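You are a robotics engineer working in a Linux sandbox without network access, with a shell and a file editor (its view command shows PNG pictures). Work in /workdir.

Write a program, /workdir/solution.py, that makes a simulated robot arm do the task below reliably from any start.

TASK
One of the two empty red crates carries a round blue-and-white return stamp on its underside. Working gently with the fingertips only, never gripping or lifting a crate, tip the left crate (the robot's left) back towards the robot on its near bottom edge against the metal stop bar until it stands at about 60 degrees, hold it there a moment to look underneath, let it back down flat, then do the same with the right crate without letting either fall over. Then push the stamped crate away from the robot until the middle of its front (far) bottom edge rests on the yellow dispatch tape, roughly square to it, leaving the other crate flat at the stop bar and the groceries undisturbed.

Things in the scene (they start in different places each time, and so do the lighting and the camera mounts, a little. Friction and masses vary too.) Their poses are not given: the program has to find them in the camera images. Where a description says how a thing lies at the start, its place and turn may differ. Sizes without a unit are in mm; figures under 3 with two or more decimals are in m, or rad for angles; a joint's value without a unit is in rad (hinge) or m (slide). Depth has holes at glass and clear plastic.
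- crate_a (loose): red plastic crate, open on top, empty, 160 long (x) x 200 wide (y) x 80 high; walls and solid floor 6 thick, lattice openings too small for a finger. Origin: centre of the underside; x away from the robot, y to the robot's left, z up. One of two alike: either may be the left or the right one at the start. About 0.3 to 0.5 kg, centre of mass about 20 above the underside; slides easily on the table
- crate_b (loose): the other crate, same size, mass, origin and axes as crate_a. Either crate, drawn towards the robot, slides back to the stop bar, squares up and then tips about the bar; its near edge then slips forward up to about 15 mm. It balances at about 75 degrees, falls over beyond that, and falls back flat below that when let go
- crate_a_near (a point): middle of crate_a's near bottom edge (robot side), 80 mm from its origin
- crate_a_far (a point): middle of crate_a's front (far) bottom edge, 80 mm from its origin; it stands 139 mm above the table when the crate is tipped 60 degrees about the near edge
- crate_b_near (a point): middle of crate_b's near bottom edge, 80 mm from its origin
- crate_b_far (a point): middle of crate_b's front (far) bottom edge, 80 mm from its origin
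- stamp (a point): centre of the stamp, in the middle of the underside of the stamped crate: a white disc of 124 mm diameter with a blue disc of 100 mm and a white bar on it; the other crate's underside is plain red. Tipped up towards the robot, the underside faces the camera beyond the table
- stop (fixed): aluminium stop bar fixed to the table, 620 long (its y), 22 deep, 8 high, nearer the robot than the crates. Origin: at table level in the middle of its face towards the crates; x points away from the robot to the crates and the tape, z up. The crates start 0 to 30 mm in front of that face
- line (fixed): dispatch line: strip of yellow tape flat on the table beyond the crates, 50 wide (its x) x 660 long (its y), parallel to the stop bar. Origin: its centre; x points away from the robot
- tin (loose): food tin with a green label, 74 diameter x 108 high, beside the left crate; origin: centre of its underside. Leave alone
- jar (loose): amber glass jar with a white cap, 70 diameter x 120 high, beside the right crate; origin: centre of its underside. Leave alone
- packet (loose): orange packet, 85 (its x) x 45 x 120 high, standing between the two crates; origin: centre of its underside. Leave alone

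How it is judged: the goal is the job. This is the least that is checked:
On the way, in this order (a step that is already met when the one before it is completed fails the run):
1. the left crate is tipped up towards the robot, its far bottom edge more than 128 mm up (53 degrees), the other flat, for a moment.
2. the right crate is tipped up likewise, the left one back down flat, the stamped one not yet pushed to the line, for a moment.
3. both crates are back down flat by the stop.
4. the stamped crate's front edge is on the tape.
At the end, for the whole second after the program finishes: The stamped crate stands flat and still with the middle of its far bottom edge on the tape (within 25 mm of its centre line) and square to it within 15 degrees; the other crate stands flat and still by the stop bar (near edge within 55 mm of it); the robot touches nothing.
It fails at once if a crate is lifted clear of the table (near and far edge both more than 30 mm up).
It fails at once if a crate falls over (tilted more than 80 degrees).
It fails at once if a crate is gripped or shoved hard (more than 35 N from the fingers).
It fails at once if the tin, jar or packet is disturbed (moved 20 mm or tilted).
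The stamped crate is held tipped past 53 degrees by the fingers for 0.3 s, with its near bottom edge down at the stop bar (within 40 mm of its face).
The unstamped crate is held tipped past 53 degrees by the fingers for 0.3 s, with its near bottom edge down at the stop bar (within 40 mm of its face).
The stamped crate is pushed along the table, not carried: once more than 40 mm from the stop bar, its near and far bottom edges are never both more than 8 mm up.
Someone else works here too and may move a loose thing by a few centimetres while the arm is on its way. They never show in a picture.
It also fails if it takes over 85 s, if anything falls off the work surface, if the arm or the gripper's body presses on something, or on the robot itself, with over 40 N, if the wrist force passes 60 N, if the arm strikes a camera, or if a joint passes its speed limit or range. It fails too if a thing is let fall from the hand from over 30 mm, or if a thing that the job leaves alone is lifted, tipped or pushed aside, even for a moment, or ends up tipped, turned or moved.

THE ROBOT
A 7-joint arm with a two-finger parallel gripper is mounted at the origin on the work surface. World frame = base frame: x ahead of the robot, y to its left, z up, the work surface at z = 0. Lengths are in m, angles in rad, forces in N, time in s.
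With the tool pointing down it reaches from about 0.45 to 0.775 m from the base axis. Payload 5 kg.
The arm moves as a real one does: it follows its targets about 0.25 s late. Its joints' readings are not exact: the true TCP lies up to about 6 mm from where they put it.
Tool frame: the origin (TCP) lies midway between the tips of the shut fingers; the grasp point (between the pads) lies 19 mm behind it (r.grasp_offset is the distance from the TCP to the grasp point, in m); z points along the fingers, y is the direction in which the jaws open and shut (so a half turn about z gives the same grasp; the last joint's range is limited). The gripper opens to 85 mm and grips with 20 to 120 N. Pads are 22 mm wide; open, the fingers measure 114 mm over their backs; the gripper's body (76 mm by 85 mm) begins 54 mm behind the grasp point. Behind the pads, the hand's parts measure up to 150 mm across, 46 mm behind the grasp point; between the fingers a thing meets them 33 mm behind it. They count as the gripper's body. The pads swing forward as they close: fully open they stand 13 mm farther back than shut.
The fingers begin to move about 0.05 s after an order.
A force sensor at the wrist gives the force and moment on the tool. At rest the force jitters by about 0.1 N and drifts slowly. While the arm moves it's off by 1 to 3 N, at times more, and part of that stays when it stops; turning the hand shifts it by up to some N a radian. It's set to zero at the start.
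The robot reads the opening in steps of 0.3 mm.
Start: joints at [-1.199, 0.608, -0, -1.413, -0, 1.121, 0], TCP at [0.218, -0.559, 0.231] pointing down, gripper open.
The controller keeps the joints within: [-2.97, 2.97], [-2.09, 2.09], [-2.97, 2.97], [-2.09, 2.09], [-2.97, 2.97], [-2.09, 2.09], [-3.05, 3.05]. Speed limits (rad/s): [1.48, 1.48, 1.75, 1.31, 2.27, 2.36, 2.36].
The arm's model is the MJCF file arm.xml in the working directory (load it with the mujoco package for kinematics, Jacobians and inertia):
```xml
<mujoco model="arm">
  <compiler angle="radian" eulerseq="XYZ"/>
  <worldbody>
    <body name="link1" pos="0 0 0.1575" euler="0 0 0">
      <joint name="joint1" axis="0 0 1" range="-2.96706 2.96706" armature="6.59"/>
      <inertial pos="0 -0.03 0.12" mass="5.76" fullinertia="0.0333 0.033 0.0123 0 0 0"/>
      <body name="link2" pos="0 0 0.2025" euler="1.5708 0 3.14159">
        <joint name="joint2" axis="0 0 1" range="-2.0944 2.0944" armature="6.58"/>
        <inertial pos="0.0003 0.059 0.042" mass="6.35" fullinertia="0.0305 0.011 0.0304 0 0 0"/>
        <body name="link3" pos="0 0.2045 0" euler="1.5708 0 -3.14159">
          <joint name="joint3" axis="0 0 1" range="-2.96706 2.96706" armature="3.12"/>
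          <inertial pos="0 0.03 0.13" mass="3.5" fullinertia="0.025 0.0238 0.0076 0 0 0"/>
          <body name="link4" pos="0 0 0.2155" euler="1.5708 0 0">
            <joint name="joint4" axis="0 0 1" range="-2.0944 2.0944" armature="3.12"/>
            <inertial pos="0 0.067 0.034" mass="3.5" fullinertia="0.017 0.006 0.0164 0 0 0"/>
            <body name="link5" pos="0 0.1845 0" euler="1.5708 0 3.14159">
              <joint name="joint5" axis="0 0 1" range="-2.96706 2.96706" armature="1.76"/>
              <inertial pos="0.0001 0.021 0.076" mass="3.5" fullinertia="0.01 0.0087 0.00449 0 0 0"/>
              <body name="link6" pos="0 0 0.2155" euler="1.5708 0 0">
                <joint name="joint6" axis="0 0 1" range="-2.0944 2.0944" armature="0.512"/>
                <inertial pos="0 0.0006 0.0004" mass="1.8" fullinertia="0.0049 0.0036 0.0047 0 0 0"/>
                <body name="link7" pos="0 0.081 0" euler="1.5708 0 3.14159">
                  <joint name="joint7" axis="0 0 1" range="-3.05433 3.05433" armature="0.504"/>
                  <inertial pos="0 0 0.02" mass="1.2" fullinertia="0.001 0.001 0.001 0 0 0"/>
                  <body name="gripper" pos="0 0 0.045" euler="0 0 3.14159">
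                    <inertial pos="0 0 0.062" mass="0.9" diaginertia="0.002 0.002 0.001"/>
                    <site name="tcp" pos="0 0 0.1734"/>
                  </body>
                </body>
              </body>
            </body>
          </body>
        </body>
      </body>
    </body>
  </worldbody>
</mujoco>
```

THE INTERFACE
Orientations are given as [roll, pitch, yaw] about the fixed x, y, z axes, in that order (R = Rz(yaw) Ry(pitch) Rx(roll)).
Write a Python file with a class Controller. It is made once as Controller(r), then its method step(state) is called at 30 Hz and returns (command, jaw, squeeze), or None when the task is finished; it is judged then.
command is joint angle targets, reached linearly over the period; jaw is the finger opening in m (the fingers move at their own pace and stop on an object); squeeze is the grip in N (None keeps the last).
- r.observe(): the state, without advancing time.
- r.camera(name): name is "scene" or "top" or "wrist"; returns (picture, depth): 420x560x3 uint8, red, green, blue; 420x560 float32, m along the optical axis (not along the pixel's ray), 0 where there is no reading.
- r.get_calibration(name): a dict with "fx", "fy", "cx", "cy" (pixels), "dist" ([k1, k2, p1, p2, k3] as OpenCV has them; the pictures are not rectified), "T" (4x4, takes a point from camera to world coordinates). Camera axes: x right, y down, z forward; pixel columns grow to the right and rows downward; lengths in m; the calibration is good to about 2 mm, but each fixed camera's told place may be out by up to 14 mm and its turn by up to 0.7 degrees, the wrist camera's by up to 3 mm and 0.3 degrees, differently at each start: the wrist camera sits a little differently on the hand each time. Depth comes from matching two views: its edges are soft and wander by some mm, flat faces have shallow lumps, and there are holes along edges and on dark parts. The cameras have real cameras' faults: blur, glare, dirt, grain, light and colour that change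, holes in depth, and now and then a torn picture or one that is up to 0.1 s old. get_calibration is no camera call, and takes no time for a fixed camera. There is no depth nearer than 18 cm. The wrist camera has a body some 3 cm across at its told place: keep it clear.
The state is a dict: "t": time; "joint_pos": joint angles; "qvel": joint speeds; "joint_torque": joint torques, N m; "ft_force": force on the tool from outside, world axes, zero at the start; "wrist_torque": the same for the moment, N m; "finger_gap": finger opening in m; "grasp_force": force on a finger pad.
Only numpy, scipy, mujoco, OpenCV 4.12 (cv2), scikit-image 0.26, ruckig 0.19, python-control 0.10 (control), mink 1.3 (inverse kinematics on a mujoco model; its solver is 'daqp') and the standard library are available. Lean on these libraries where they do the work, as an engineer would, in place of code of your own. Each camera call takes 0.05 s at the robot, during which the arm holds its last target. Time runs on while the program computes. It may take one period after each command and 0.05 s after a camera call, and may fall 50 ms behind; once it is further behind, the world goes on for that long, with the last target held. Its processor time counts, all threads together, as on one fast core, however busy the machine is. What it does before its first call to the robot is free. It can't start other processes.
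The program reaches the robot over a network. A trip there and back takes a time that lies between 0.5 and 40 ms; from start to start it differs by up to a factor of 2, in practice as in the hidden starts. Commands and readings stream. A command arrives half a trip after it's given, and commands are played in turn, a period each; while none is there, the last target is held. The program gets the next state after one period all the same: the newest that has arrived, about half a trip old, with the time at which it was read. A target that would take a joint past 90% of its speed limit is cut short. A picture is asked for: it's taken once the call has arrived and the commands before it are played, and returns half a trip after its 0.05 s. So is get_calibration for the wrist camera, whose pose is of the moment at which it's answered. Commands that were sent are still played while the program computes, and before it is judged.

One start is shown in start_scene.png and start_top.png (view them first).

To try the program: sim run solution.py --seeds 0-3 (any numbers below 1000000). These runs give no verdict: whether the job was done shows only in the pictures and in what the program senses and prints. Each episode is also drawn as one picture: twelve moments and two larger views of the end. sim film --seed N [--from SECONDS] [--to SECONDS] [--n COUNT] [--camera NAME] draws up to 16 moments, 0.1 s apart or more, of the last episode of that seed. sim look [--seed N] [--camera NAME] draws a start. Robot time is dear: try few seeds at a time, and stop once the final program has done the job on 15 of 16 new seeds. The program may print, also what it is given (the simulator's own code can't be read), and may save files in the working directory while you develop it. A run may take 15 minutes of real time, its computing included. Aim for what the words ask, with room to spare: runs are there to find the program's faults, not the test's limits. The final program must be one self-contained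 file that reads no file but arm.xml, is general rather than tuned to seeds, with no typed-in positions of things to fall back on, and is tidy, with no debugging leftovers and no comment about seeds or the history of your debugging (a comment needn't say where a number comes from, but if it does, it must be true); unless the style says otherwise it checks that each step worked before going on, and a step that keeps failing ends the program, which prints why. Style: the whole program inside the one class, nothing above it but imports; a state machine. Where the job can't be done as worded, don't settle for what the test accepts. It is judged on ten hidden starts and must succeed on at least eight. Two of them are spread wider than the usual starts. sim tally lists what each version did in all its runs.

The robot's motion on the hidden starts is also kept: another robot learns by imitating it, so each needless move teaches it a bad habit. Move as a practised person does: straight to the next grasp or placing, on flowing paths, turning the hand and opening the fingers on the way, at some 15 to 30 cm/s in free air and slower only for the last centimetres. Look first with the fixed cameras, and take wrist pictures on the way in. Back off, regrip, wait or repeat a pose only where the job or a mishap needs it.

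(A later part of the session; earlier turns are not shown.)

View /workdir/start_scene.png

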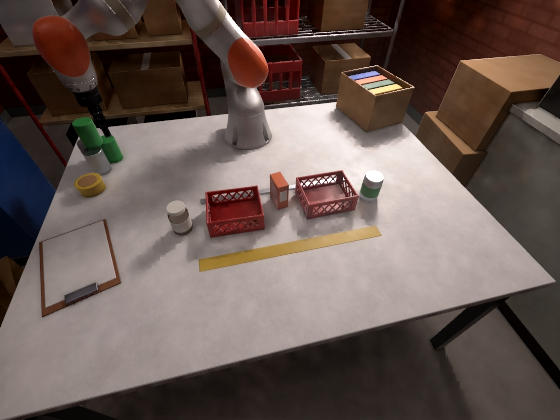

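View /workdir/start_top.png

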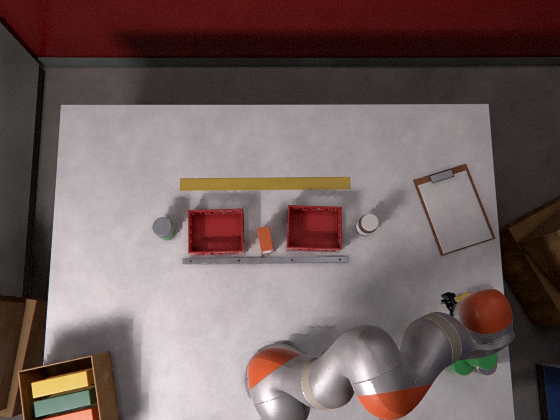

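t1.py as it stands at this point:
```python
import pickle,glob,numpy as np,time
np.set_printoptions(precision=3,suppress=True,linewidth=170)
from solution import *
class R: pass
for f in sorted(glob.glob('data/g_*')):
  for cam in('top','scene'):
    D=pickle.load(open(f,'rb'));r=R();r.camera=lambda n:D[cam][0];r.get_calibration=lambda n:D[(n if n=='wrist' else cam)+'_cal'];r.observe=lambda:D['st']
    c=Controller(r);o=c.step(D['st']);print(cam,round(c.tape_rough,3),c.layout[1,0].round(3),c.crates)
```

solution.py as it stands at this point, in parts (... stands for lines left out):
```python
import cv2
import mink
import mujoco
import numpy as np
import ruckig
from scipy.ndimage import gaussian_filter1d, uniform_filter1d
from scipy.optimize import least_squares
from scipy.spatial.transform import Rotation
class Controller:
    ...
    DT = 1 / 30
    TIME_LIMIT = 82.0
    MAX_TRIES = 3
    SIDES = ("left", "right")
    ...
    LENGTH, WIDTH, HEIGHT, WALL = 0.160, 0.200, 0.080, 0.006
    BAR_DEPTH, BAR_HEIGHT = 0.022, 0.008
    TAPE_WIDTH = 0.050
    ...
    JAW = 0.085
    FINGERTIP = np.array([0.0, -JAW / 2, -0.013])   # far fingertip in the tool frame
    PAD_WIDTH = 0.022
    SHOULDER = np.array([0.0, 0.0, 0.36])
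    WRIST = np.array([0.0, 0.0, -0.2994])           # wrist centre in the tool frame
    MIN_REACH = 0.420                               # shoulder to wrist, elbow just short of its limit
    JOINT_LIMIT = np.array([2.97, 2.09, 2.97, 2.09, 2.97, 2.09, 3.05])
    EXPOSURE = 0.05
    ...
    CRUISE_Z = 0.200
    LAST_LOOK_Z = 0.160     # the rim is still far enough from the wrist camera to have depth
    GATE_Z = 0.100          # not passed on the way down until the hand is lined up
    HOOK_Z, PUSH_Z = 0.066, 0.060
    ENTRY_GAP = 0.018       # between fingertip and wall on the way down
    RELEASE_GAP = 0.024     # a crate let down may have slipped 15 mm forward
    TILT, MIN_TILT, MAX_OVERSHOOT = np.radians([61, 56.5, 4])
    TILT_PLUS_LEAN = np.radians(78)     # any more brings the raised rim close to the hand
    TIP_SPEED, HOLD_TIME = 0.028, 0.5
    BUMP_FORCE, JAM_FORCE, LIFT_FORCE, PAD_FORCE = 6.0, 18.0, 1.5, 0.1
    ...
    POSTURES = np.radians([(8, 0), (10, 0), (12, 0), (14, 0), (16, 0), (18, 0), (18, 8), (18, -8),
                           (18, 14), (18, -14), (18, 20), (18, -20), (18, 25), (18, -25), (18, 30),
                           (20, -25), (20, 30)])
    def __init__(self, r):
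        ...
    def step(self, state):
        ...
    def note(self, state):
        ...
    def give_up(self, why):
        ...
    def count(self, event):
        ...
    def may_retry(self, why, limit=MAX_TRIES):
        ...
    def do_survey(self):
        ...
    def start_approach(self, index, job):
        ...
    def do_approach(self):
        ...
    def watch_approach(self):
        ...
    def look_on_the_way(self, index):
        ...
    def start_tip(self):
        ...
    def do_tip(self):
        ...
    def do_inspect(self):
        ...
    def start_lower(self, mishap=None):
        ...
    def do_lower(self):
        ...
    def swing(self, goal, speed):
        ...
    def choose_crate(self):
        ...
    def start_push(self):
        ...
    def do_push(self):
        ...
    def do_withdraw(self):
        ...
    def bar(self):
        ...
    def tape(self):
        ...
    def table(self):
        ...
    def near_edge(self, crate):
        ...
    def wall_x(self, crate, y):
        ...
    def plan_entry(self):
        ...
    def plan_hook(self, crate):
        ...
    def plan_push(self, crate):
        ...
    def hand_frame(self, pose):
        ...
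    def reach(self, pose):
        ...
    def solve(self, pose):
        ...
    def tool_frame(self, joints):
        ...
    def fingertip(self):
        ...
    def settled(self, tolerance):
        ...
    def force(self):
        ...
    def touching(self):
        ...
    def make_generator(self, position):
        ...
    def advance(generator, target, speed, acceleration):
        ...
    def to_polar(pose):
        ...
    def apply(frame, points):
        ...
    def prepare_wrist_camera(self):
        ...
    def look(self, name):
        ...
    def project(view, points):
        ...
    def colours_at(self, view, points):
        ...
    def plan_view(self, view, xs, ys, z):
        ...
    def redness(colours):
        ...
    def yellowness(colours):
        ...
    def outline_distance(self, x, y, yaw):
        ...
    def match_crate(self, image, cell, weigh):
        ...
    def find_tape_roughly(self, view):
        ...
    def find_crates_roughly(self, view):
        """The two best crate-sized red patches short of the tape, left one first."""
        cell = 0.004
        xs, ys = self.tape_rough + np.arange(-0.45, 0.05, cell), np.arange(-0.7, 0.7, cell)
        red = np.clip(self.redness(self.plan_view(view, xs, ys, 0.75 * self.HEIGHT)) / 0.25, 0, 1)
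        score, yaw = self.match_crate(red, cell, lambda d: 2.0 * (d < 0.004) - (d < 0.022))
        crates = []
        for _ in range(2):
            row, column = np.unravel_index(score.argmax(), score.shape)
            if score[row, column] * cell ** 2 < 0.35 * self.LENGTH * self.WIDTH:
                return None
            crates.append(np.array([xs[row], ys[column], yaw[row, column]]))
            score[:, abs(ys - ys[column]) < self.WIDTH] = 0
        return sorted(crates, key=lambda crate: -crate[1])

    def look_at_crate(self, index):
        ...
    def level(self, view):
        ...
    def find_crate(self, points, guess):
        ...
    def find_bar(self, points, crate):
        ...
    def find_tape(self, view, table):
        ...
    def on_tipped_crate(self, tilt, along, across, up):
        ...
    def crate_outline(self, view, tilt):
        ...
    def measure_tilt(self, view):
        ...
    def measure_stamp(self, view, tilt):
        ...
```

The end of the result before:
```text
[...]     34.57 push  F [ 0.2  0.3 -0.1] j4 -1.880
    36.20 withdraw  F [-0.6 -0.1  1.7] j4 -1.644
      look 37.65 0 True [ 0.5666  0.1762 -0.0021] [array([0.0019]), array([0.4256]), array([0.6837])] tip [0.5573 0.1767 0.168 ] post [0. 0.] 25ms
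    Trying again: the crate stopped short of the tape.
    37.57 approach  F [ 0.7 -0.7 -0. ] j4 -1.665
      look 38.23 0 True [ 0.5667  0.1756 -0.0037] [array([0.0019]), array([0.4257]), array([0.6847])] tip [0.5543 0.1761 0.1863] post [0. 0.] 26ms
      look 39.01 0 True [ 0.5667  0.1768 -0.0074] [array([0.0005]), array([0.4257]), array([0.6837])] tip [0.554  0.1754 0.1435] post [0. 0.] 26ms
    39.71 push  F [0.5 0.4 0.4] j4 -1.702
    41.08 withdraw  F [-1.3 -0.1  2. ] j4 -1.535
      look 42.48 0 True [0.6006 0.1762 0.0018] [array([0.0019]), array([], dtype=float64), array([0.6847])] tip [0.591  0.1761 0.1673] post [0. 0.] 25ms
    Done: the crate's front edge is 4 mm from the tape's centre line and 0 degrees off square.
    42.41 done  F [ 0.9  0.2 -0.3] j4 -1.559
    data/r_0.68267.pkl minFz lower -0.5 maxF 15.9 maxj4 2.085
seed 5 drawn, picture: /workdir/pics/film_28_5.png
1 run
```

```bash
cd /workdir; sed -i 's/0.75 \* self.HEIGHT/self.HEIGHT \/ 2/' solution.py; python t1.py | head -6; sed -n 1,400p solution.py; awk 'length>120' solution.py
```

```text
top 0.69 0.02 [array([0.52 , 0.124, 0.   ]), array([ 0.532, -0.236,  0.   ])]
scene 0.696 0.021 [array([0.554, 0.124, 0.   ]), array([ 0.562, -0.22 ,  0.   ])]
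top 0.669 -0.003 [array([0.511, 0.04 , 0.   ]), array([ 0.503, -0.32 ,  0.   ])]
scene 0.657 0.008 [array([0.527, 0.036, 0.   ]), array([ 0.519, -0.316,  0.   ])]
top 0.752 -0.1 [array([0.566, 0.252, 0.   ]), array([ 0.566, -0.1  ,  0.   ])]
scene 0.733 -0.091 [array([0.567, 0.216, 0.   ]), array([ 0.571, -0.104,  0.   ])]
import cv2
import mink
import mujoco
import numpy as np
import ruckig
from scipy.ndimage import gaussian_filter1d, uniform_filter1d
from scipy.optimize import least_squares
from scipy.spatial.transform import Rotation


class Controller:
    """Tips both crates to look underneath, then pushes the stamped one to the tape.

    The hand stays wide open with its jaws across the stop bar, so that it straddles a
    crate's near wall: the far fingertip draws the wall back from inside to tip the crate,
    and the near fingertip pushes it from outside to slide the crate away.

    Positions are in the layout frame: the base frame turned so that y runs along the tape.
    A hand pose is (x, y, z, lean, roll, turn): the inner edge of the far fingertip, the
    hand's lean away from the robot, its roll to the left, and its turn about the vertical.
    A crate pose is (x, y, yaw) of its origin.

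    States: survey -> (approach -> tip -> inspect -> lower) for each crate
            -> [approach] -> push -> withdraw -> done.
    """

    DT = 1 / 30
    TIME_LIMIT = 82.0
    MAX_TRIES = 3
    SIDES = ("left", "right")

    # Things
    LENGTH, WIDTH, HEIGHT, WALL = 0.160, 0.200, 0.080, 0.006
    BAR_DEPTH, BAR_HEIGHT = 0.022, 0.008
    TAPE_WIDTH = 0.050

    # Robot
    JAW = 0.085
    FINGERTIP = np.array([0.0, -JAW / 2, -0.013])   # far fingertip in the tool frame
    PAD_WIDTH = 0.022
    SHOULDER = np.array([0.0, 0.0, 0.36])
    WRIST = np.array([0.0, 0.0, -0.2994])           # wrist centre in the tool frame
    MIN_REACH = 0.420                               # shoulder to wrist, elbow just short of its limit
    JOINT_LIMIT = np.array([2.97, 2.09, 2.97, 2.09, 2.97, 2.09, 3.05])
    EXPOSURE = 0.05

    # Plan; heights are the fingertip's
    CRUISE_Z = 0.200
    LAST_LOOK_Z = 0.160     # the rim is still far enough from the wrist camera to have depth
    GATE_Z = 0.100          # not passed on the way down until the hand is lined up
    HOOK_Z, PUSH_Z = 0.066, 0.060
    ENTRY_GAP = 0.018       # between fingertip and wall on the way down
    RELEASE_GAP = 0.024     # a crate let down may have slipped 15 mm forward
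    TILT, MIN_TILT, MAX_OVERSHOOT = np.radians([61, 56.5, 4])
    TILT_PLUS_LEAN = np.radians(78)     # any more brings the raised rim close to the hand
    TIP_SPEED, HOLD_TIME = 0.028, 0.5
    BUMP_FORCE, JAM_FORCE, LIFT_FORCE, PAD_FORCE = 6.0, 18.0, 1.5, 0.1
    # (lean, roll) for tipping. The raised far wall limits the lean and the side walls the roll;
    # to the right the wrist camera hangs low over the groceries, which limits the roll further.
    POSTURES = np.radians([(8, 0), (10, 0), (12, 0), (14, 0), (16, 0), (18, 0), (18, 8), (18, -8),
                           (18, 14), (18, -14), (18, 20), (18, -20), (18, 25), (18, -25), (18, 30),
                           (20, -25), (20, 30)])

    def __init__(self, r):
        self.r = r
        self.model = mujoco.MjModel.from_xml_path("arm.xml")
        self.model.jnt_range[:] = np.outer(self.JOINT_LIMIT - 0.005, [-1, 1])
        self.arm = mink.Configuration(self.model)
        self.probe = mink.Configuration(self.model)
        self.limits = [mink.ConfigurationLimit(self.model)]
        self.hand_task = mink.FrameTask("tcp", "site", position_cost=1.0, orientation_cost=0.05)
        self.elbow_task = mink.PostureTask(self.model, cost=[0, 0, 0.02, 0, 0, 0, 0])
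        self.elbow_task.set_target(np.zeros(7))

        self.layout = np.eye(4)     # layout frame to base frame
        self.history = []           # recent states
        self.crates = []            # left, right
        self.tape_seen, self.bar_seen, self.table_seen = [], [], []
        self.stamp_scores = [None, None]
        self.tries = {}
        self.index, self.job = 0, "tip"
        self.force_zero = np.zeros(3)
        self.pose = None
        self.state = "survey"

    # ------------------------------------------------------------------ state machine

    def step(self, state):
        self.note(state)
        if state["t"] > self.TIME_LIMIT:
            self.give_up("out of time")
        else:
            getattr(self, "do_" + self.state)()
        if self.state == "done":
            return None
        joints = state["joint_pos"] if self.pose is None else self.solve(self.pose)
        return joints, self.JAW, 20.0

    def note(self, state):
        self.now = state
        self.history = self.history[-9:] + [state]

    def give_up(self, why):
        print(f"Stopped in state '{self.state}': {why}.")
        self.state = "done"

    def count(self, event):
        """Counts an event for the crate at hand and returns how often it has happened."""
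        key = (event, self.index)
        self.tries[key] = self.tries.get(key, 0) + 1
        return self.tries[key]

    def may_retry(self, why, limit=MAX_TRIES):
        """Counts a failure; ends the program when the same one keeps happening."""
        if self.count(why) >= limit:
            self.give_up(why)
            return False
        print(f"Trying again: {why}.")
        return True

    def do_survey(self):
        """Finds the tape and the crates roughly with the top camera or, failing that, the scene camera."""
        view = self.look("top" if self.count("survey") <= self.MAX_TRIES else "scene")
        tape = self.find_tape_roughly(view)
        crates = None
        if tape is not None:
            self.tape_rough, yaw = tape
            self.layout[:3, :3] = Rotation.from_euler("z", yaw).as_matrix()
            view["T"] = self.layout.T @ view["T"]
            crates = self.find_crates_roughly(view)
        if crates is None:
            self.layout = np.eye(4)
            self.may_retry("the fixed cameras do not show the tape and two crates", 2 * self.MAX_TRIES)
            return
        self.crates = crates
        self.prepare_wrist_camera()
        self.arm.update(self.now["joint_pos"])
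        tool = self.tool_frame(self.now["joint_pos"])
        turn = np.arctan2(tool[0, 0], -tool[1, 0])
        self.pose = np.r_[self.fingertip(), 0.0, 0.0, turn]
        self.start_approach(0, "tip")
        self.looks.insert(0, (0.27, 1))

    def start_approach(self, index, job):
        self.state, self.index, self.job = "approach", index, job
        self.travel = self.make_generator(self.to_polar(self.pose))
        self.height = self.make_generator([self.pose[2]])
        self.bar_seen, self.table_seen = self.bar_seen[-1:], self.table_seen[-1:]
        self.clear, self.located = False, False
        self.looks = [(0.09, index)]    # (distance from the goal, crate) of the pictures on the way
        self.plan_entry()

    def do_approach(self):
        """Rises, swings over to the crate and sinks astride its near wall, looking on the way."""
        self.watch_approach()
        if self.state != "approach":
            return
        to_go = np.linalg.norm(self.pose[:2] - self.entry[:2])
        if self.located:
            z = self.entry[2] if to_go < 0.006 else self.GATE_Z
        elif self.looks:
            z = self.CRUISE_Z
        else:
            z = self.GATE_Z if to_go < 0.02 else self.LAST_LOOK_Z - 0.005
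        speed = 0.20 if z > self.pose[2] else 0.15 if self.pose[2] > self.GATE_Z else 0.07
        (self.pose[2],), down = self.advance(self.height, [z], [speed], [0.7])

        self.clear = self.clear or self.pose[2] > self.GATE_Z
        if not self.clear:
            return
        polar, over = self.advance(self.travel, self.to_polar(self.entry),
                                   [0.2, 0.5, 0.6, 0.6, 0.9], [0.5, 1.1, 1.5, 1.5, 2.0])
        self.pose[:2] = polar[0] * np.array([np.cos(polar[1]), np.sin(polar[1])])
        self.pose[3:] = polar[2:]
        if over and down and z == self.entry[2]:
            if self.job == "tip":
                self.start_tip()
            else:
                self.start_push()

    def watch_approach(self):
        """Takes the pictures that are due, and feels for a bump over the last centimetres."""
        tip = self.fingertip()
        away = np.linalg.norm(tip[:2] - self.entry[:2])
        if self.looks:
            if away < self.looks[0][0] and tip[2] > self.CRUISE_Z - 0.02:
                self.look_on_the_way(self.looks.pop(0)[1])
        elif not self.located:
            if away < 0.02 and tip[2] < self.LAST_LOOK_Z:
                self.located = self.look_at_crate(self.index) and bool(self.bar_seen)
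                self.force_zero = np.mean([state["ft_force"] for state in self.history], axis=0)
                self.plan_entry()
                if not self.located and self.may_retry("the wrist camera does not show crate and stop bar", 4):
                    self.looks = [(0.09, self.index)]
        elif tip[2] < self.GATE_Z and self.force() > self.BUMP_FORCE:
            if self.may_retry("a finger met something on the way down"):
                self.pose[2] = tip[2] + 0.005
                self.start_approach(self.index, self.job)

    def look_on_the_way(self, index):
        """A crate seen in passing shows how far the survey is out for the other one too."""
        before = self.crates[index][:2].copy()
        if self.look_at_crate(index) and index != self.index:
            self.crates[self.index][:2] += self.crates[index][:2] - before
        self.plan_entry()

    def start_tip(self):
        self.state = "tip"
        self.origin = self.pose.copy()
        self.draw = max(self.pose[0] - self.bar() - self.WALL, 0.005)
        self.stroke = self.make_generator([0.0])
        self.tilt_wanted = min(self.TILT, self.TILT_PLUS_LEAN - self.pose[3])
        self.tilt_goal, self.tilt_sent, self.sink = self.tilt_wanted, 0.0, 0.0

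    def do_tip(self):
        """Draws the crate back to the bar and on up to the tilt."""
        along = self.stroke[1].current_position[0]
        if self.force() > self.JAM_FORCE:
            self.stroke = self.make_generator([along - 0.012])      # back to where the lagging arm is
            self.swing(along - 0.012, self.TIP_SPEED)
            self.start_lower("the crate jammed while being tipped")
            return
        goal = self.draw + self.tilt_goal * (self.HOOK_Z - self.BAR_HEIGHT)
        if self.swing(goal, 0.05 if along < self.draw - 0.008 else self.TIP_SPEED) and self.settled(0.001):
            self.state, self.hold_start = "inspect", self.now["t"]
            self.tilts_seen, self.stamps_seen = [], []

    def do_inspect(self):
        """Holds the crate while the scene camera measures its tilt and reads its underside."""
        view = self.look("scene")
        tilt = self.measure_tilt(view)
        stamp = self.measure_stamp(view, self.TILT if tilt is None else tilt)
        self.tilts_seen += [] if tilt is None else [tilt]
        self.stamps_seen += [] if stamp is None else [stamp]
        held = self.now["t"] - self.hold_start
        if held < (self.HOLD_TIME if self.tilts_seen and self.stamps_seen else 2 * self.HOLD_TIME):
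            return
        tilt = np.median(self.tilts_seen) if self.tilts_seen else self.tilt_wanted
        if not self.tilts_seen and not self.touching():
            if self.may_retry("the fingertip missed the wall"):
                self.start_approach(self.index, "tip")
        elif not self.MIN_TILT <= tilt <= self.tilt_wanted + self.MAX_OVERSHOOT:
            goal = self.tilt_goal + self.tilt_wanted - tilt
            if abs(goal - self.tilt_wanted) < np.radians(12) and self.count("tilt") <= self.MAX_TRIES:
                self.state, self.tilt_goal = "tip", goal
            else:
                self.start_lower("the crate does not come to its tilt")
        elif not self.stamps_seen:
            self.start_lower("the scene camera does not show the underside")
        else:
            self.stamp_scores[self.index] = np.median(self.stamps_seen)
            angle = f"{np.degrees(tilt):.0f} degrees" if self.tilts_seen else "a tilt that could not be measured"
            print(f"Held the {self.SIDES[self.index]} crate at {angle};"
                  f" stamp score {self.stamp_scores[self.index]:.2f}.")
            self.start_lower()

    def start_lower(self, mishap=None):
        self.state, self.mishap = "lower", mishap

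    def do_lower(self):
        """Retraces the stroke until the crate is down and the fingertip is off it."""
        free = self.tilt_sent == 0 and not self.touching()
        if not self.swing(self.draw - self.RELEASE_GAP, 0.06 if free else self.TIP_SPEED):
            return
        if self.touching() or self.measure_tilt(self.look("scene")) is not None:
            if self.count("not down") > 10:
                self.give_up("the crate does not come back down flat")
            return
        if self.mishap:
            if self.may_retry(self.mishap):
                self.start_approach(self.index, "tip")
            return
        self.crates[self.index] = np.array([self.bar() + self.LENGTH / 2,
                                            self.near_edge(self.crates[self.index])[1], 0.0])
        if self.index == 0:
            self.start_approach(1, "tip")
        else:
            self.choose_crate()

    def swing(self, goal, speed):
        """Advances along the tipping stroke: straight back to the bar, then round its top edge."""
        (along,), there = self.advance(self.stroke, [goal], [speed], [0.15])
        self.tilt_sent = max(along - self.draw, 0.0) / (self.HOOK_Z - self.BAR_HEIGHT)
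        sin, cos = np.sin(self.tilt_sent), np.cos(self.tilt_sent)
        # When friction starts to carry the crate, the fingertip goes deeper to keep it on the table.
        force = (self.now["ft_force"] - self.force_zero) @ self.layout[:3, :3]
        if self.touching() and force[0] * sin - force[2] * cos > self.LIFT_FORCE:
            self.sink = min(self.sink + 0.006 * self.DT, 0.008)
        # The wall leans on the bar's top edge while its bottom edge slides forward on the table.
        lever = self.HOOK_Z - self.sink - self.BAR_HEIGHT / cos
        self.pose = self.origin.copy()
        self.pose[0] += self.WALL * (cos - 1) - lever * sin - min(along, self.draw)
        self.pose[2] += self.BAR_HEIGHT + self.WALL * sin + lever * cos - self.HOOK_Z
        return there

    def choose_crate(self):
        left, right = self.stamp_scores
        if abs(left - right) < 0.15:
            self.give_up("the two undersides look alike")
        elif left > right:
            print("The left crate carries the stamp.")
            self.start_approach(0, "push")
        else:
            print("The right crate carries the stamp.")
            self.start_push()

    def start_push(self):
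        self.state = "push"
        self.origin = self.pose.copy()
        self.push_pose = self.plan_push(self.crates[self.index])
        self.stroke = self.make_generator([self.pose[0]])

    def do_push(self):
        """Straightens the hand while the near finger comes up to the wall, then slides the crate."""
        touch = self.push_pose[0] + self.ENTRY_GAP
        goal = self.tape() - self.LENGTH + self.JAW * np.cos(self.push_pose[3])
        if self.pose[0] < touch - 0.015:
            speed = 0.12 / max(np.linalg.norm(self.push_pose[3:] - self.origin[3:]) / 0.2, 1.0)
        else:
            speed = 0.06 if self.pose[0] < touch + 0.010 else 0.12
        (x,), there = self.advance(self.stroke, [goal], [speed], [0.3])
        share = np.clip((x - self.origin[0]) / max(touch - 0.008 - self.origin[0], 0.005), 0, 1)
        self.pose = self.origin + (self.push_pose - self.origin) * share ** 2 * (3 - 2 * share)
        self.pose[0] = x
        if (there and self.settled(0.003)) or self.force() > self.JAM_FORCE:
            self.state, self.push_end = "withdraw", self.fingertip()[0]
            self.crates[self.index][0] = self.push_end - self.JAW + self.LENGTH / 2
            self.pose[0] = min(x, self.push_end + 0.003)
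            self.stroke = self.make_generator([self.pose[0]])
            self.height = self.make_generator([self.pose[2]])

    def do_withdraw(self):
        """Backs off the wall, rises, and checks where the crate stands."""
        (self.pose[0],), _ = self.advance(self.stroke, [self.push_end - 0.015], [0.08], [0.5])
        if self.pose[0] > self.push_end - 0.002:
            return
        (self.pose[2],), up = self.advance(self.height, [self.LAST_LOOK_Z + 0.01], [0.20], [0.7])
        if not (up and self.settled(0.005)):
            return
        if not self.look_at_crate(self.index):
            self.may_retry("the wrist camera does not show the pushed crate", 5)
            return
        x, _, yaw = self.crates[self.index]
        short = self.tape() - x - self.LENGTH / 2 * np.cos(yaw)
        if short > 0.015:
            if self.may_retry("the crate stopped short of the tape"):
                self.start_approach(self.index, "push")
        elif short < -0.020 or abs(yaw) > np.radians(13):
            self.give_up("the crate is past the tape or askew")
        else:
            print(f"Done: the crate's front edge is {abs(short) * 1000:.0f} mm from the tape's centre line"
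                  f" and {abs(np.degrees(yaw)):.0f} degrees off square.")
            self.state = "done"

    # ------------------------------------------------------------------ planning and motion

    def bar(self):
        """x of the stop bar's face; until it has been seen, of the crate's near edge."""
        return np.median(self.bar_seen) if self.bar_seen else self.crates[self.index][0] - self.LENGTH / 2

    def tape(self):
        return np.median(self.tape_seen) if self.tape_seen else self.tape_rough

    def table(self):
        """The table's height as the joint readings have it."""
        return np.median(self.table_seen) if self.table_seen else 0.0

    def near_edge(self, crate):
        return crate[:2] - self.LENGTH / 2 * np.array([np.cos(crate[2]), np.sin(crate[2])])

    def wall_x(self, crate, y):
        """x of the outside of the crate's near wall at a given y."""
        middle = self.near_edge(crate)
        return middle[0] - (y - middle[1]) * np.tan(crate[2])

    def plan_entry(self):
        plan = self.plan_hook if self.job == "tip" else self.plan_push
        self.entry = plan(self.crates[self.index])

    def plan_hook(self, crate):
        """The pose with the far fingertip just inside the middle of the near wall.

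        The stroke ends close to the base, so the hand takes the first posture that the elbow
        can follow to the end of it.
        """
        y = self.near_edge(crate)[1]
        ends = [np.array([self.bar() - 0.044, y, 0.035, lean, roll, 0.0]) for lean, roll in self.POSTURES]
        reaches = [min(self.reach(end), self.MIN_REACH) for end in ends]
        lean, roll = self.POSTURES[np.argmax(reaches)]
        corner = self.PAD_WIDTH / 2 * abs(np.sin(roll))
        return np.array([self.wall_x(crate, y) + self.WALL + self.ENTRY_GAP, y,
                         self.table() + self.HOOK_Z + corner, lean, roll, 0.0])

    def plan_push(self, crate):
        """The pose with the near fingertip just behind the near wall, off centre if that squares the crate."""
        y = crate[1] + np.clip(0.1 * crate[2], -0.03, 0.03)
        x = self.wall_x(crate, y)
        for lean in np.radians(np.arange(0, 16, 2)):
            pose = np.array([x - self.ENTRY_GAP + self.JAW * np.cos(lean), y,
                             self.table() + self.PUSH_Z - self.JAW * np.sin(lean), lean, 0.0, 0.0])
```

```bash
cd /workdir; sed -i 's/self.JOINT_LIMIT - 0.005/self.JOINT_LIMIT - 0.01/' solution.py; sim run solution.py --seeds 100-107 | grep -v printed: | sed 's/(forces smoothed.*limit)//'
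```

```text
seed 100: ran (28.69 s, 0.08 s of it while the program computed)
  peaks : {'wrist_N': 7.53, 'joint_speed': 0.36}
    Held the left crate at 60 degrees; stamp score 0.10.
    Held the right crate at 59 degrees; stamp score 1.14.
    The right crate carries the stamp.
    Done: the crate's front edge is 2 mm from the tape's centre line and 0 degrees off square.
seed 101: ran (31.35 s, 0.08 s of it while the program computed)
  peaks : {'wrist_N': 9.5, 'joint_speed': 0.36}
    Held the left crate at 61 degrees; stamp score 1.14.
    Held the right crate at 59 degrees; stamp score -0.13.
    The left crate carries the stamp.
    Done: the crate's front edge is 2 mm from the tape's centre line and 0 degrees off square.
seed 102: ran (33.26 s, 0.07 s of it while the program computed)
  peaks : {'wrist_N': 11.5, 'joint_speed': 0.36}
    Held the left crate at 62 degrees; stamp score 0.99.
    Held the right crate at 65 degrees; stamp score -0.01.
    The left crate carries the stamp.
    Done: the crate's front edge is 1 mm from the tape's centre line and 0 degrees off square.
seed 103: ran (31.64 s, 0.08 s of it while the program computed)
  peaks : {'wrist_N': 6.1, 'joint_speed': 0.36}
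    Held the left crate at 62 degrees; stamp score 1.14.
    Held the right crate at 60 degrees; stamp score 0.01.
    The left crate carries the stamp.
    Done: the crate's front edge is 4 mm from the tape's centre line and 0 degrees off square.
seed 104: ran (31.24 s, 0.07 s of it while the program computed)
  peaks : {'wrist_N': 9.48, 'joint_speed': 0.36}
    Held the left crate at 59 degrees; stamp score 1.07.
    Held the right crate at 58 degrees; stamp score -0.00.
    The left crate carries the stamp.
    Done: the crate's front edge is 2 mm from the tape's centre line and 0 degrees off square.
seed 105: ran (28.58 s, 0.07 s of it while the program computed)
  peaks : {'wrist_N': 8.44, 'joint_speed': 0.36}
    Held the left crate at 60 degrees; stamp score 0.11.
    Held the right crate at 61 degrees; stamp score 1.13.
    The right crate carries the stamp.
    Done: the crate's front edge is 5 mm from the tape's centre line and 0 degrees off square.
seed 106: ran (31.17 s, 0.07 s of it while the program computed)
  peaks : {'wrist_N': 9.6, 'joint_speed': 0.36}
    Held the left crate at 60 degrees; stamp score 1.12.
    Held the right crate at 60 degrees; stamp score -0.00.
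    The left crate carries the stamp.
    Done: the crate's front edge is 3 mm from the tape's centre line and 0 degrees off square.
seed 107: ran (31.3 s, 0.07 s of it while the program computed)
  peaks : {'wrist_N': 8.36, 'joint_speed': 0.36}
    Held the left crate at 61 degrees; stamp score 1.15.
    Held the right crate at 64 degrees; stamp score 0.03.
    The left crate carries the stamp.
    Done: the crate's front edge is 3 mm from the tape's centre line and 0 degrees off square.
seed 100 drawn, picture: /workdir/pics/film_36_100.png
seed 101 drawn, picture: /workdir/pics/film_36_101.png
seed 102 drawn, picture: /workdir/pics/film_36_102.png
seed 103 drawn, picture: /workdir/pics/film_36_103.png
seed 104 drawn, picture: /workdir/pics/film_36_104.png
seed 105 drawn, picture: /workdir/pics/film_36_105.png
seed 106 drawn, picture: /workdir/pics/film_36_106.png
seed 107 drawn, picture: /workdir/pics/film_36_107.png
8 run
```

```bash
cd /workdir; sim run solution.py --seeds 108-115 | grep -v printed: | sed 's/(forces smoothed.*limit)//'; python - <<'E'
import cv2,glob,numpy as np
for k,r in enumerate((range(100,108),range(108,116))):
    o=[]
    for s in r:
        im=cv2.imread(glob.glob(f'pics/film_*_{s}.png')[0])
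        c=lambda i,j: cv2.resize(im[i*225+65:i*225+165,j*300+70:j*300+240],None,fx=2.2,fy=2.2,interpolation=cv2.INTER_CUBIC)
        o.append(np.hstack([c(0,0),c(2,3),im[830:1050,740:1100]]))
    cv2.imwrite('ab'[k]+'.png',np.vstack([np.hstack(o[i:i+2]) for i in range(0,8,2)]))
E
```

View /workdir/a.png

View /workdir/b.png

```text
seed 108: ran (31.62 s, 0.07 s of it while the program computed)
  peaks : {'wrist_N': 9.33, 'joint_speed': 0.36}
    Held the left crate at 63 degrees; stamp score 1.10.
    Held the right crate at 62 degrees; stamp score -0.03.
    The left crate carries the stamp.
    Done: the crate's front edge is 2 mm from the tape's centre line and 0 degrees off square.
seed 109: ran (28.84 s, 0.07 s of it while the program computed)
  peaks : {'wrist_N': 9.85, 'joint_speed': 0.36}
    Held the left crate at 63 degrees; stamp score -0.09.
    Held the right crate at 62 degrees; stamp score 1.04.
    The right crate carries the stamp.
    Done: the crate's front edge is 5 mm from the tape's centre line and 0 degrees off square.
seed 110: ran (30.76 s, 0.07 s of it while the program computed)
  peaks : {'wrist_N': 9.48, 'joint_speed': 0.37}
    Held the left crate at 61 degrees; stamp score 1.07.
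    Held the right crate at 60 degrees; stamp score 0.07.
    The left crate carries the stamp.
    Done: the crate's front edge is 2 mm from the tape's centre line and 0 degrees off square.
seed 111: ran (31.85 s, 0.07 s of it while the program computed)
  peaks : {'wrist_N': 8.1, 'joint_speed': 0.36}
    Held the left crate at 59 degrees; stamp score 1.09.
    Held the right crate at 60 degrees; stamp score -0.06.
    The left crate carries the stamp.
    Done: the crate's front edge is 3 mm from the tape's centre line and 0 degrees off square.
seed 112: ran (32.92 s, 0.07 s of it while the program computed)
  peaks : {'wrist_N': 10.86, 'joint_speed': 0.36}
    Held the left crate at 60 degrees; stamp score 1.13.
    Held the right crate at 60 degrees; stamp score 0.01.
    The left crate carries the stamp.
    Done: the crate's front edge is 4 mm from the tape's centre line and 0 degrees off square.
seed 113: ran (31.79 s, 0.07 s of it while the program computed)
  peaks : {'wrist_N': 10.64, 'joint_speed': 0.36}
    Held the left crate at 60 degrees; stamp score 0.97.
    Held the right crate at 60 degrees; stamp score 0.00.
    The left crate carries the stamp.
    Done: the crate's front edge is 2 mm from the tape's centre line and 0 degrees off square.
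seed 114: ran (31.26 s, 0.07 s of it while the program computed)
  peaks : {'wrist_N': 12.97, 'joint_speed': 0.36}
    Held the left crate at 64 degrees; stamp score 1.16.
    Held the right crate at 64 degrees; stamp score -0.04.
    The left crate carries the stamp.
    Done: the crate's front edge is 2 mm from the tape's centre line and 0 degrees off square.
seed 115: ran (31.91 s, 0.07 s of it while the program computed)
  peaks : {'wrist_N': 10.81, 'joint_speed': 0.36}
    Held the left crate at 64 degrees; stamp score 1.15.
    Held the right crate at 62 degrees; stamp score 0.04.
    The left crate carries the stamp.
    Done: the crate's front edge is 2 mm from the tape's centre line and 0 degrees off square.
seed 108 drawn, picture: /workdir/pics/film_44_108.png
seed 109 drawn, picture: /workdir/pics/film_44_109.png
seed 110 drawn, picture: /workdir/pics/film_44_110.png
seed 111 drawn, picture: /workdir/pics/film_44_111.png
seed 112 drawn, picture: /workdir/pics/film_44_112.png
seed 113 drawn, picture: /workdir/pics/film_44_113.png
seed 114 drawn, picture: /workdir/pics/film_44_114.png
seed 115 drawn, picture: /workdir/pics/film_44_115.png
8 run
```

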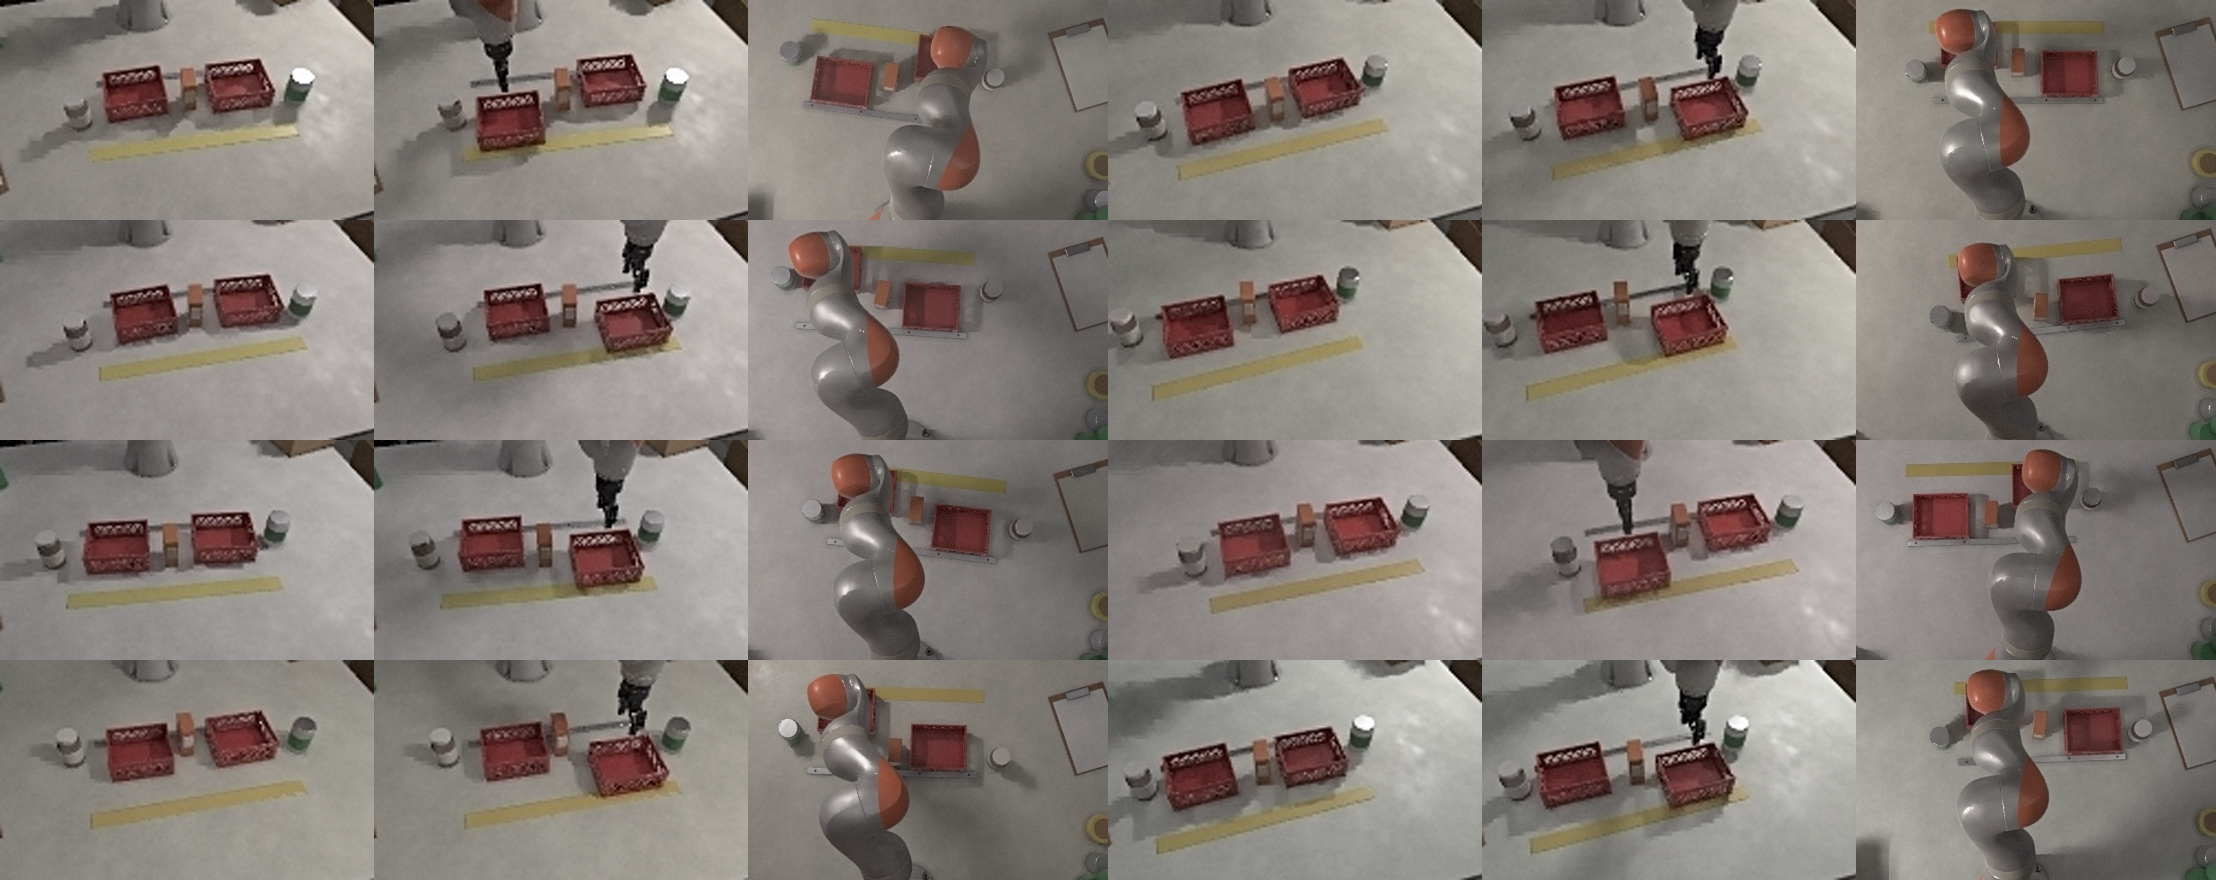

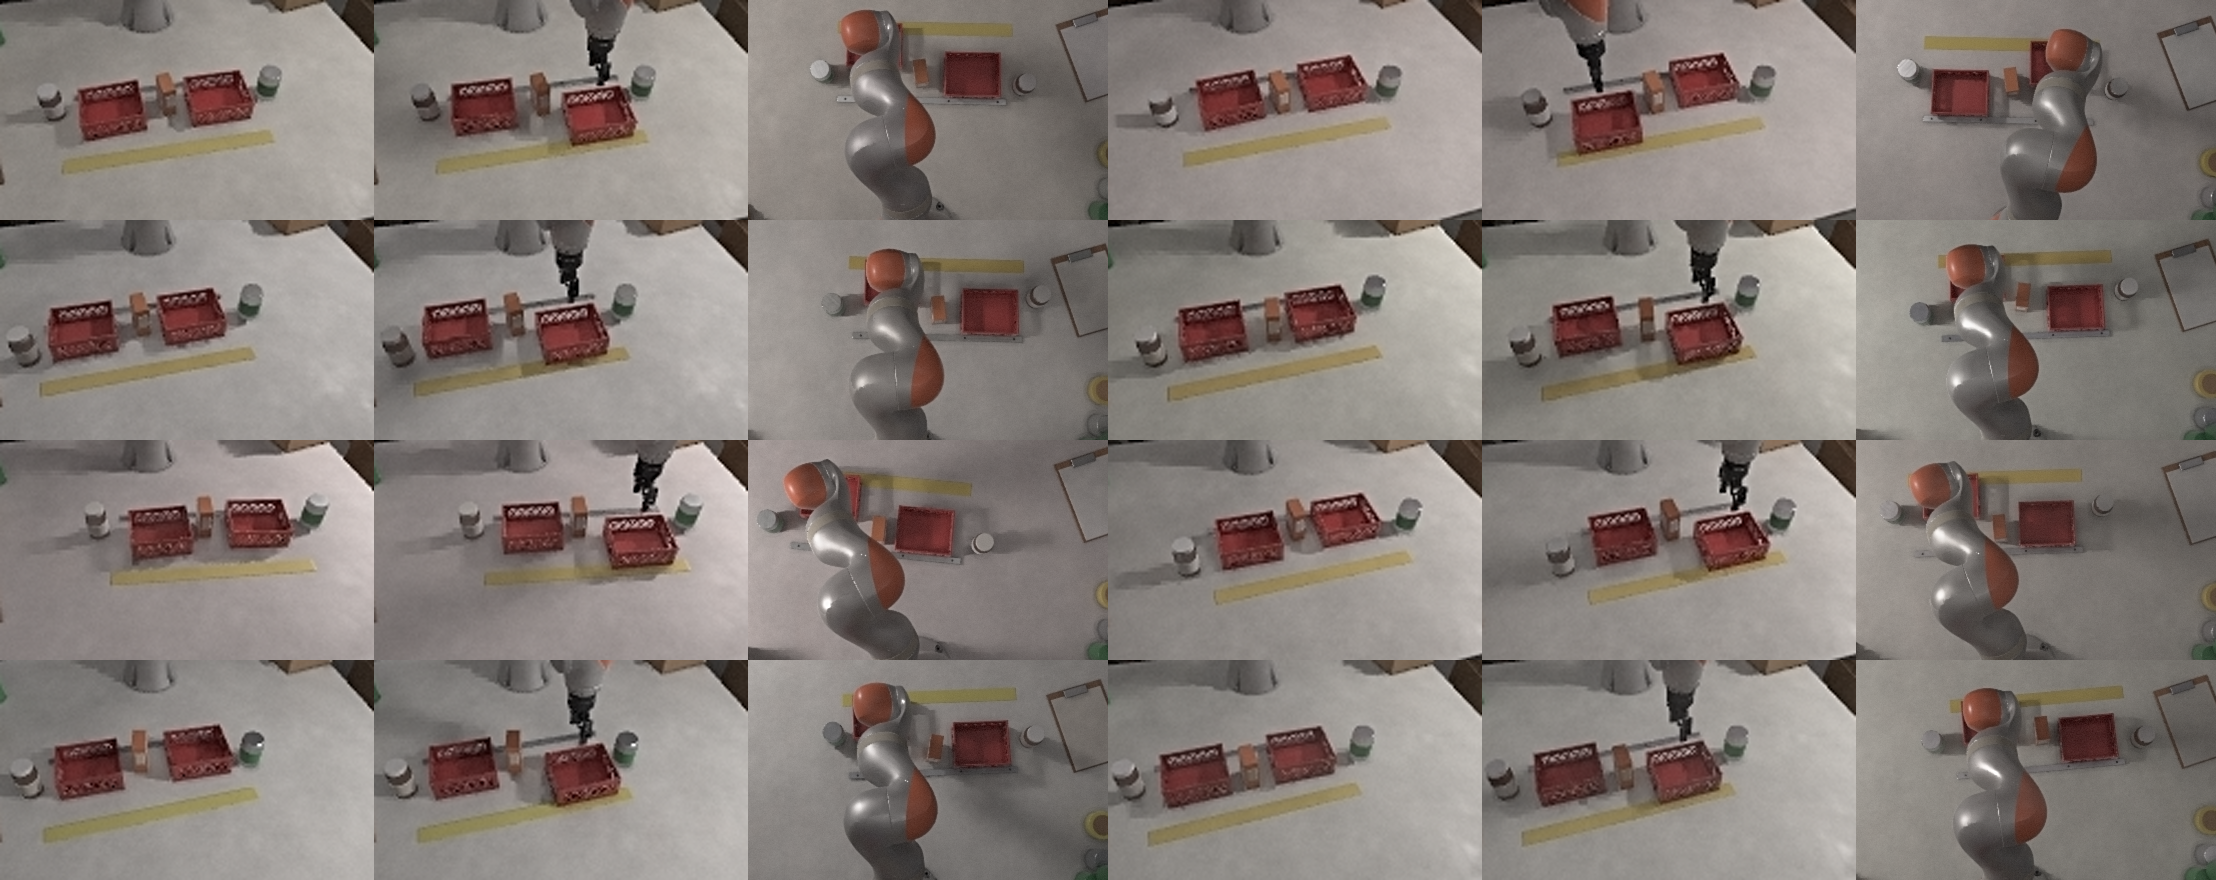

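```bash
cd /workdir; sim tally | tail -30; rm -rf data __pycache__ dev*.py ed.py grab*.py t1.py t2.py tail.py v.py v[2-6].py a.png b.png c.png; ls
```

```text
version 1, grab.py: 8 runs, on seeds 0-7; peak wrist force 0 N, highest fall 0 mm, largest shift of a thing to be left alone 0 mm
version 2, grab2.py: 4 runs, on seeds 0-3; peak wrist force 2 N, highest fall 0 mm, largest shift of a thing to be left alone 0 mm
version 3, dev.py: 2 runs, on seeds 0-1; peak wrist force 9 N, highest fall 0 mm, largest shift of a thing to be left alone 0 mm
version 4, dev.py: 4 runs, on seeds 0,2-4; peak wrist force 9 N, highest fall 0 mm, largest shift of a thing to be left alone 0 mm
version 5, devA.py: 1 runs, on seeds 4; peak wrist force 52 N, highest fall 0 mm, largest shift of a thing to be left alone 0 mm
version 6, devB.py: 1 runs, on seeds 2; peak wrist force 7 N, highest fall 0 mm, largest shift of a thing to be left alone 0 mm
version 7, devA.py: 2 runs, on seeds 1,4; peak wrist force 10 N, highest fall 0 mm, largest shift of a thing to be left alone 0 mm
version 8, devA.py: 1 runs, on seeds 5; peak wrist force 11 N, highest fall 0 mm, largest shift of a thing to be left alone 0 mm
version 9, dev.py: 4 runs, on seeds 6-9; peak wrist force 10 N, highest fall 0 mm, largest shift of a thing to be left alone 0 mm
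version 10, devA.py: 1 runs, on seeds 5; peak wrist force 11 N, highest fall 0 mm, largest shift of a thing to be left alone 0 mm
version 11, solution.py as it stands: 16 runs, on seeds 100-115; peak wrist force 13 N, highest fall 0 mm, largest shift of a thing to be left alone 0 mm
arm.xml
pics
solution.py
start_scene.png
start_top.png
```

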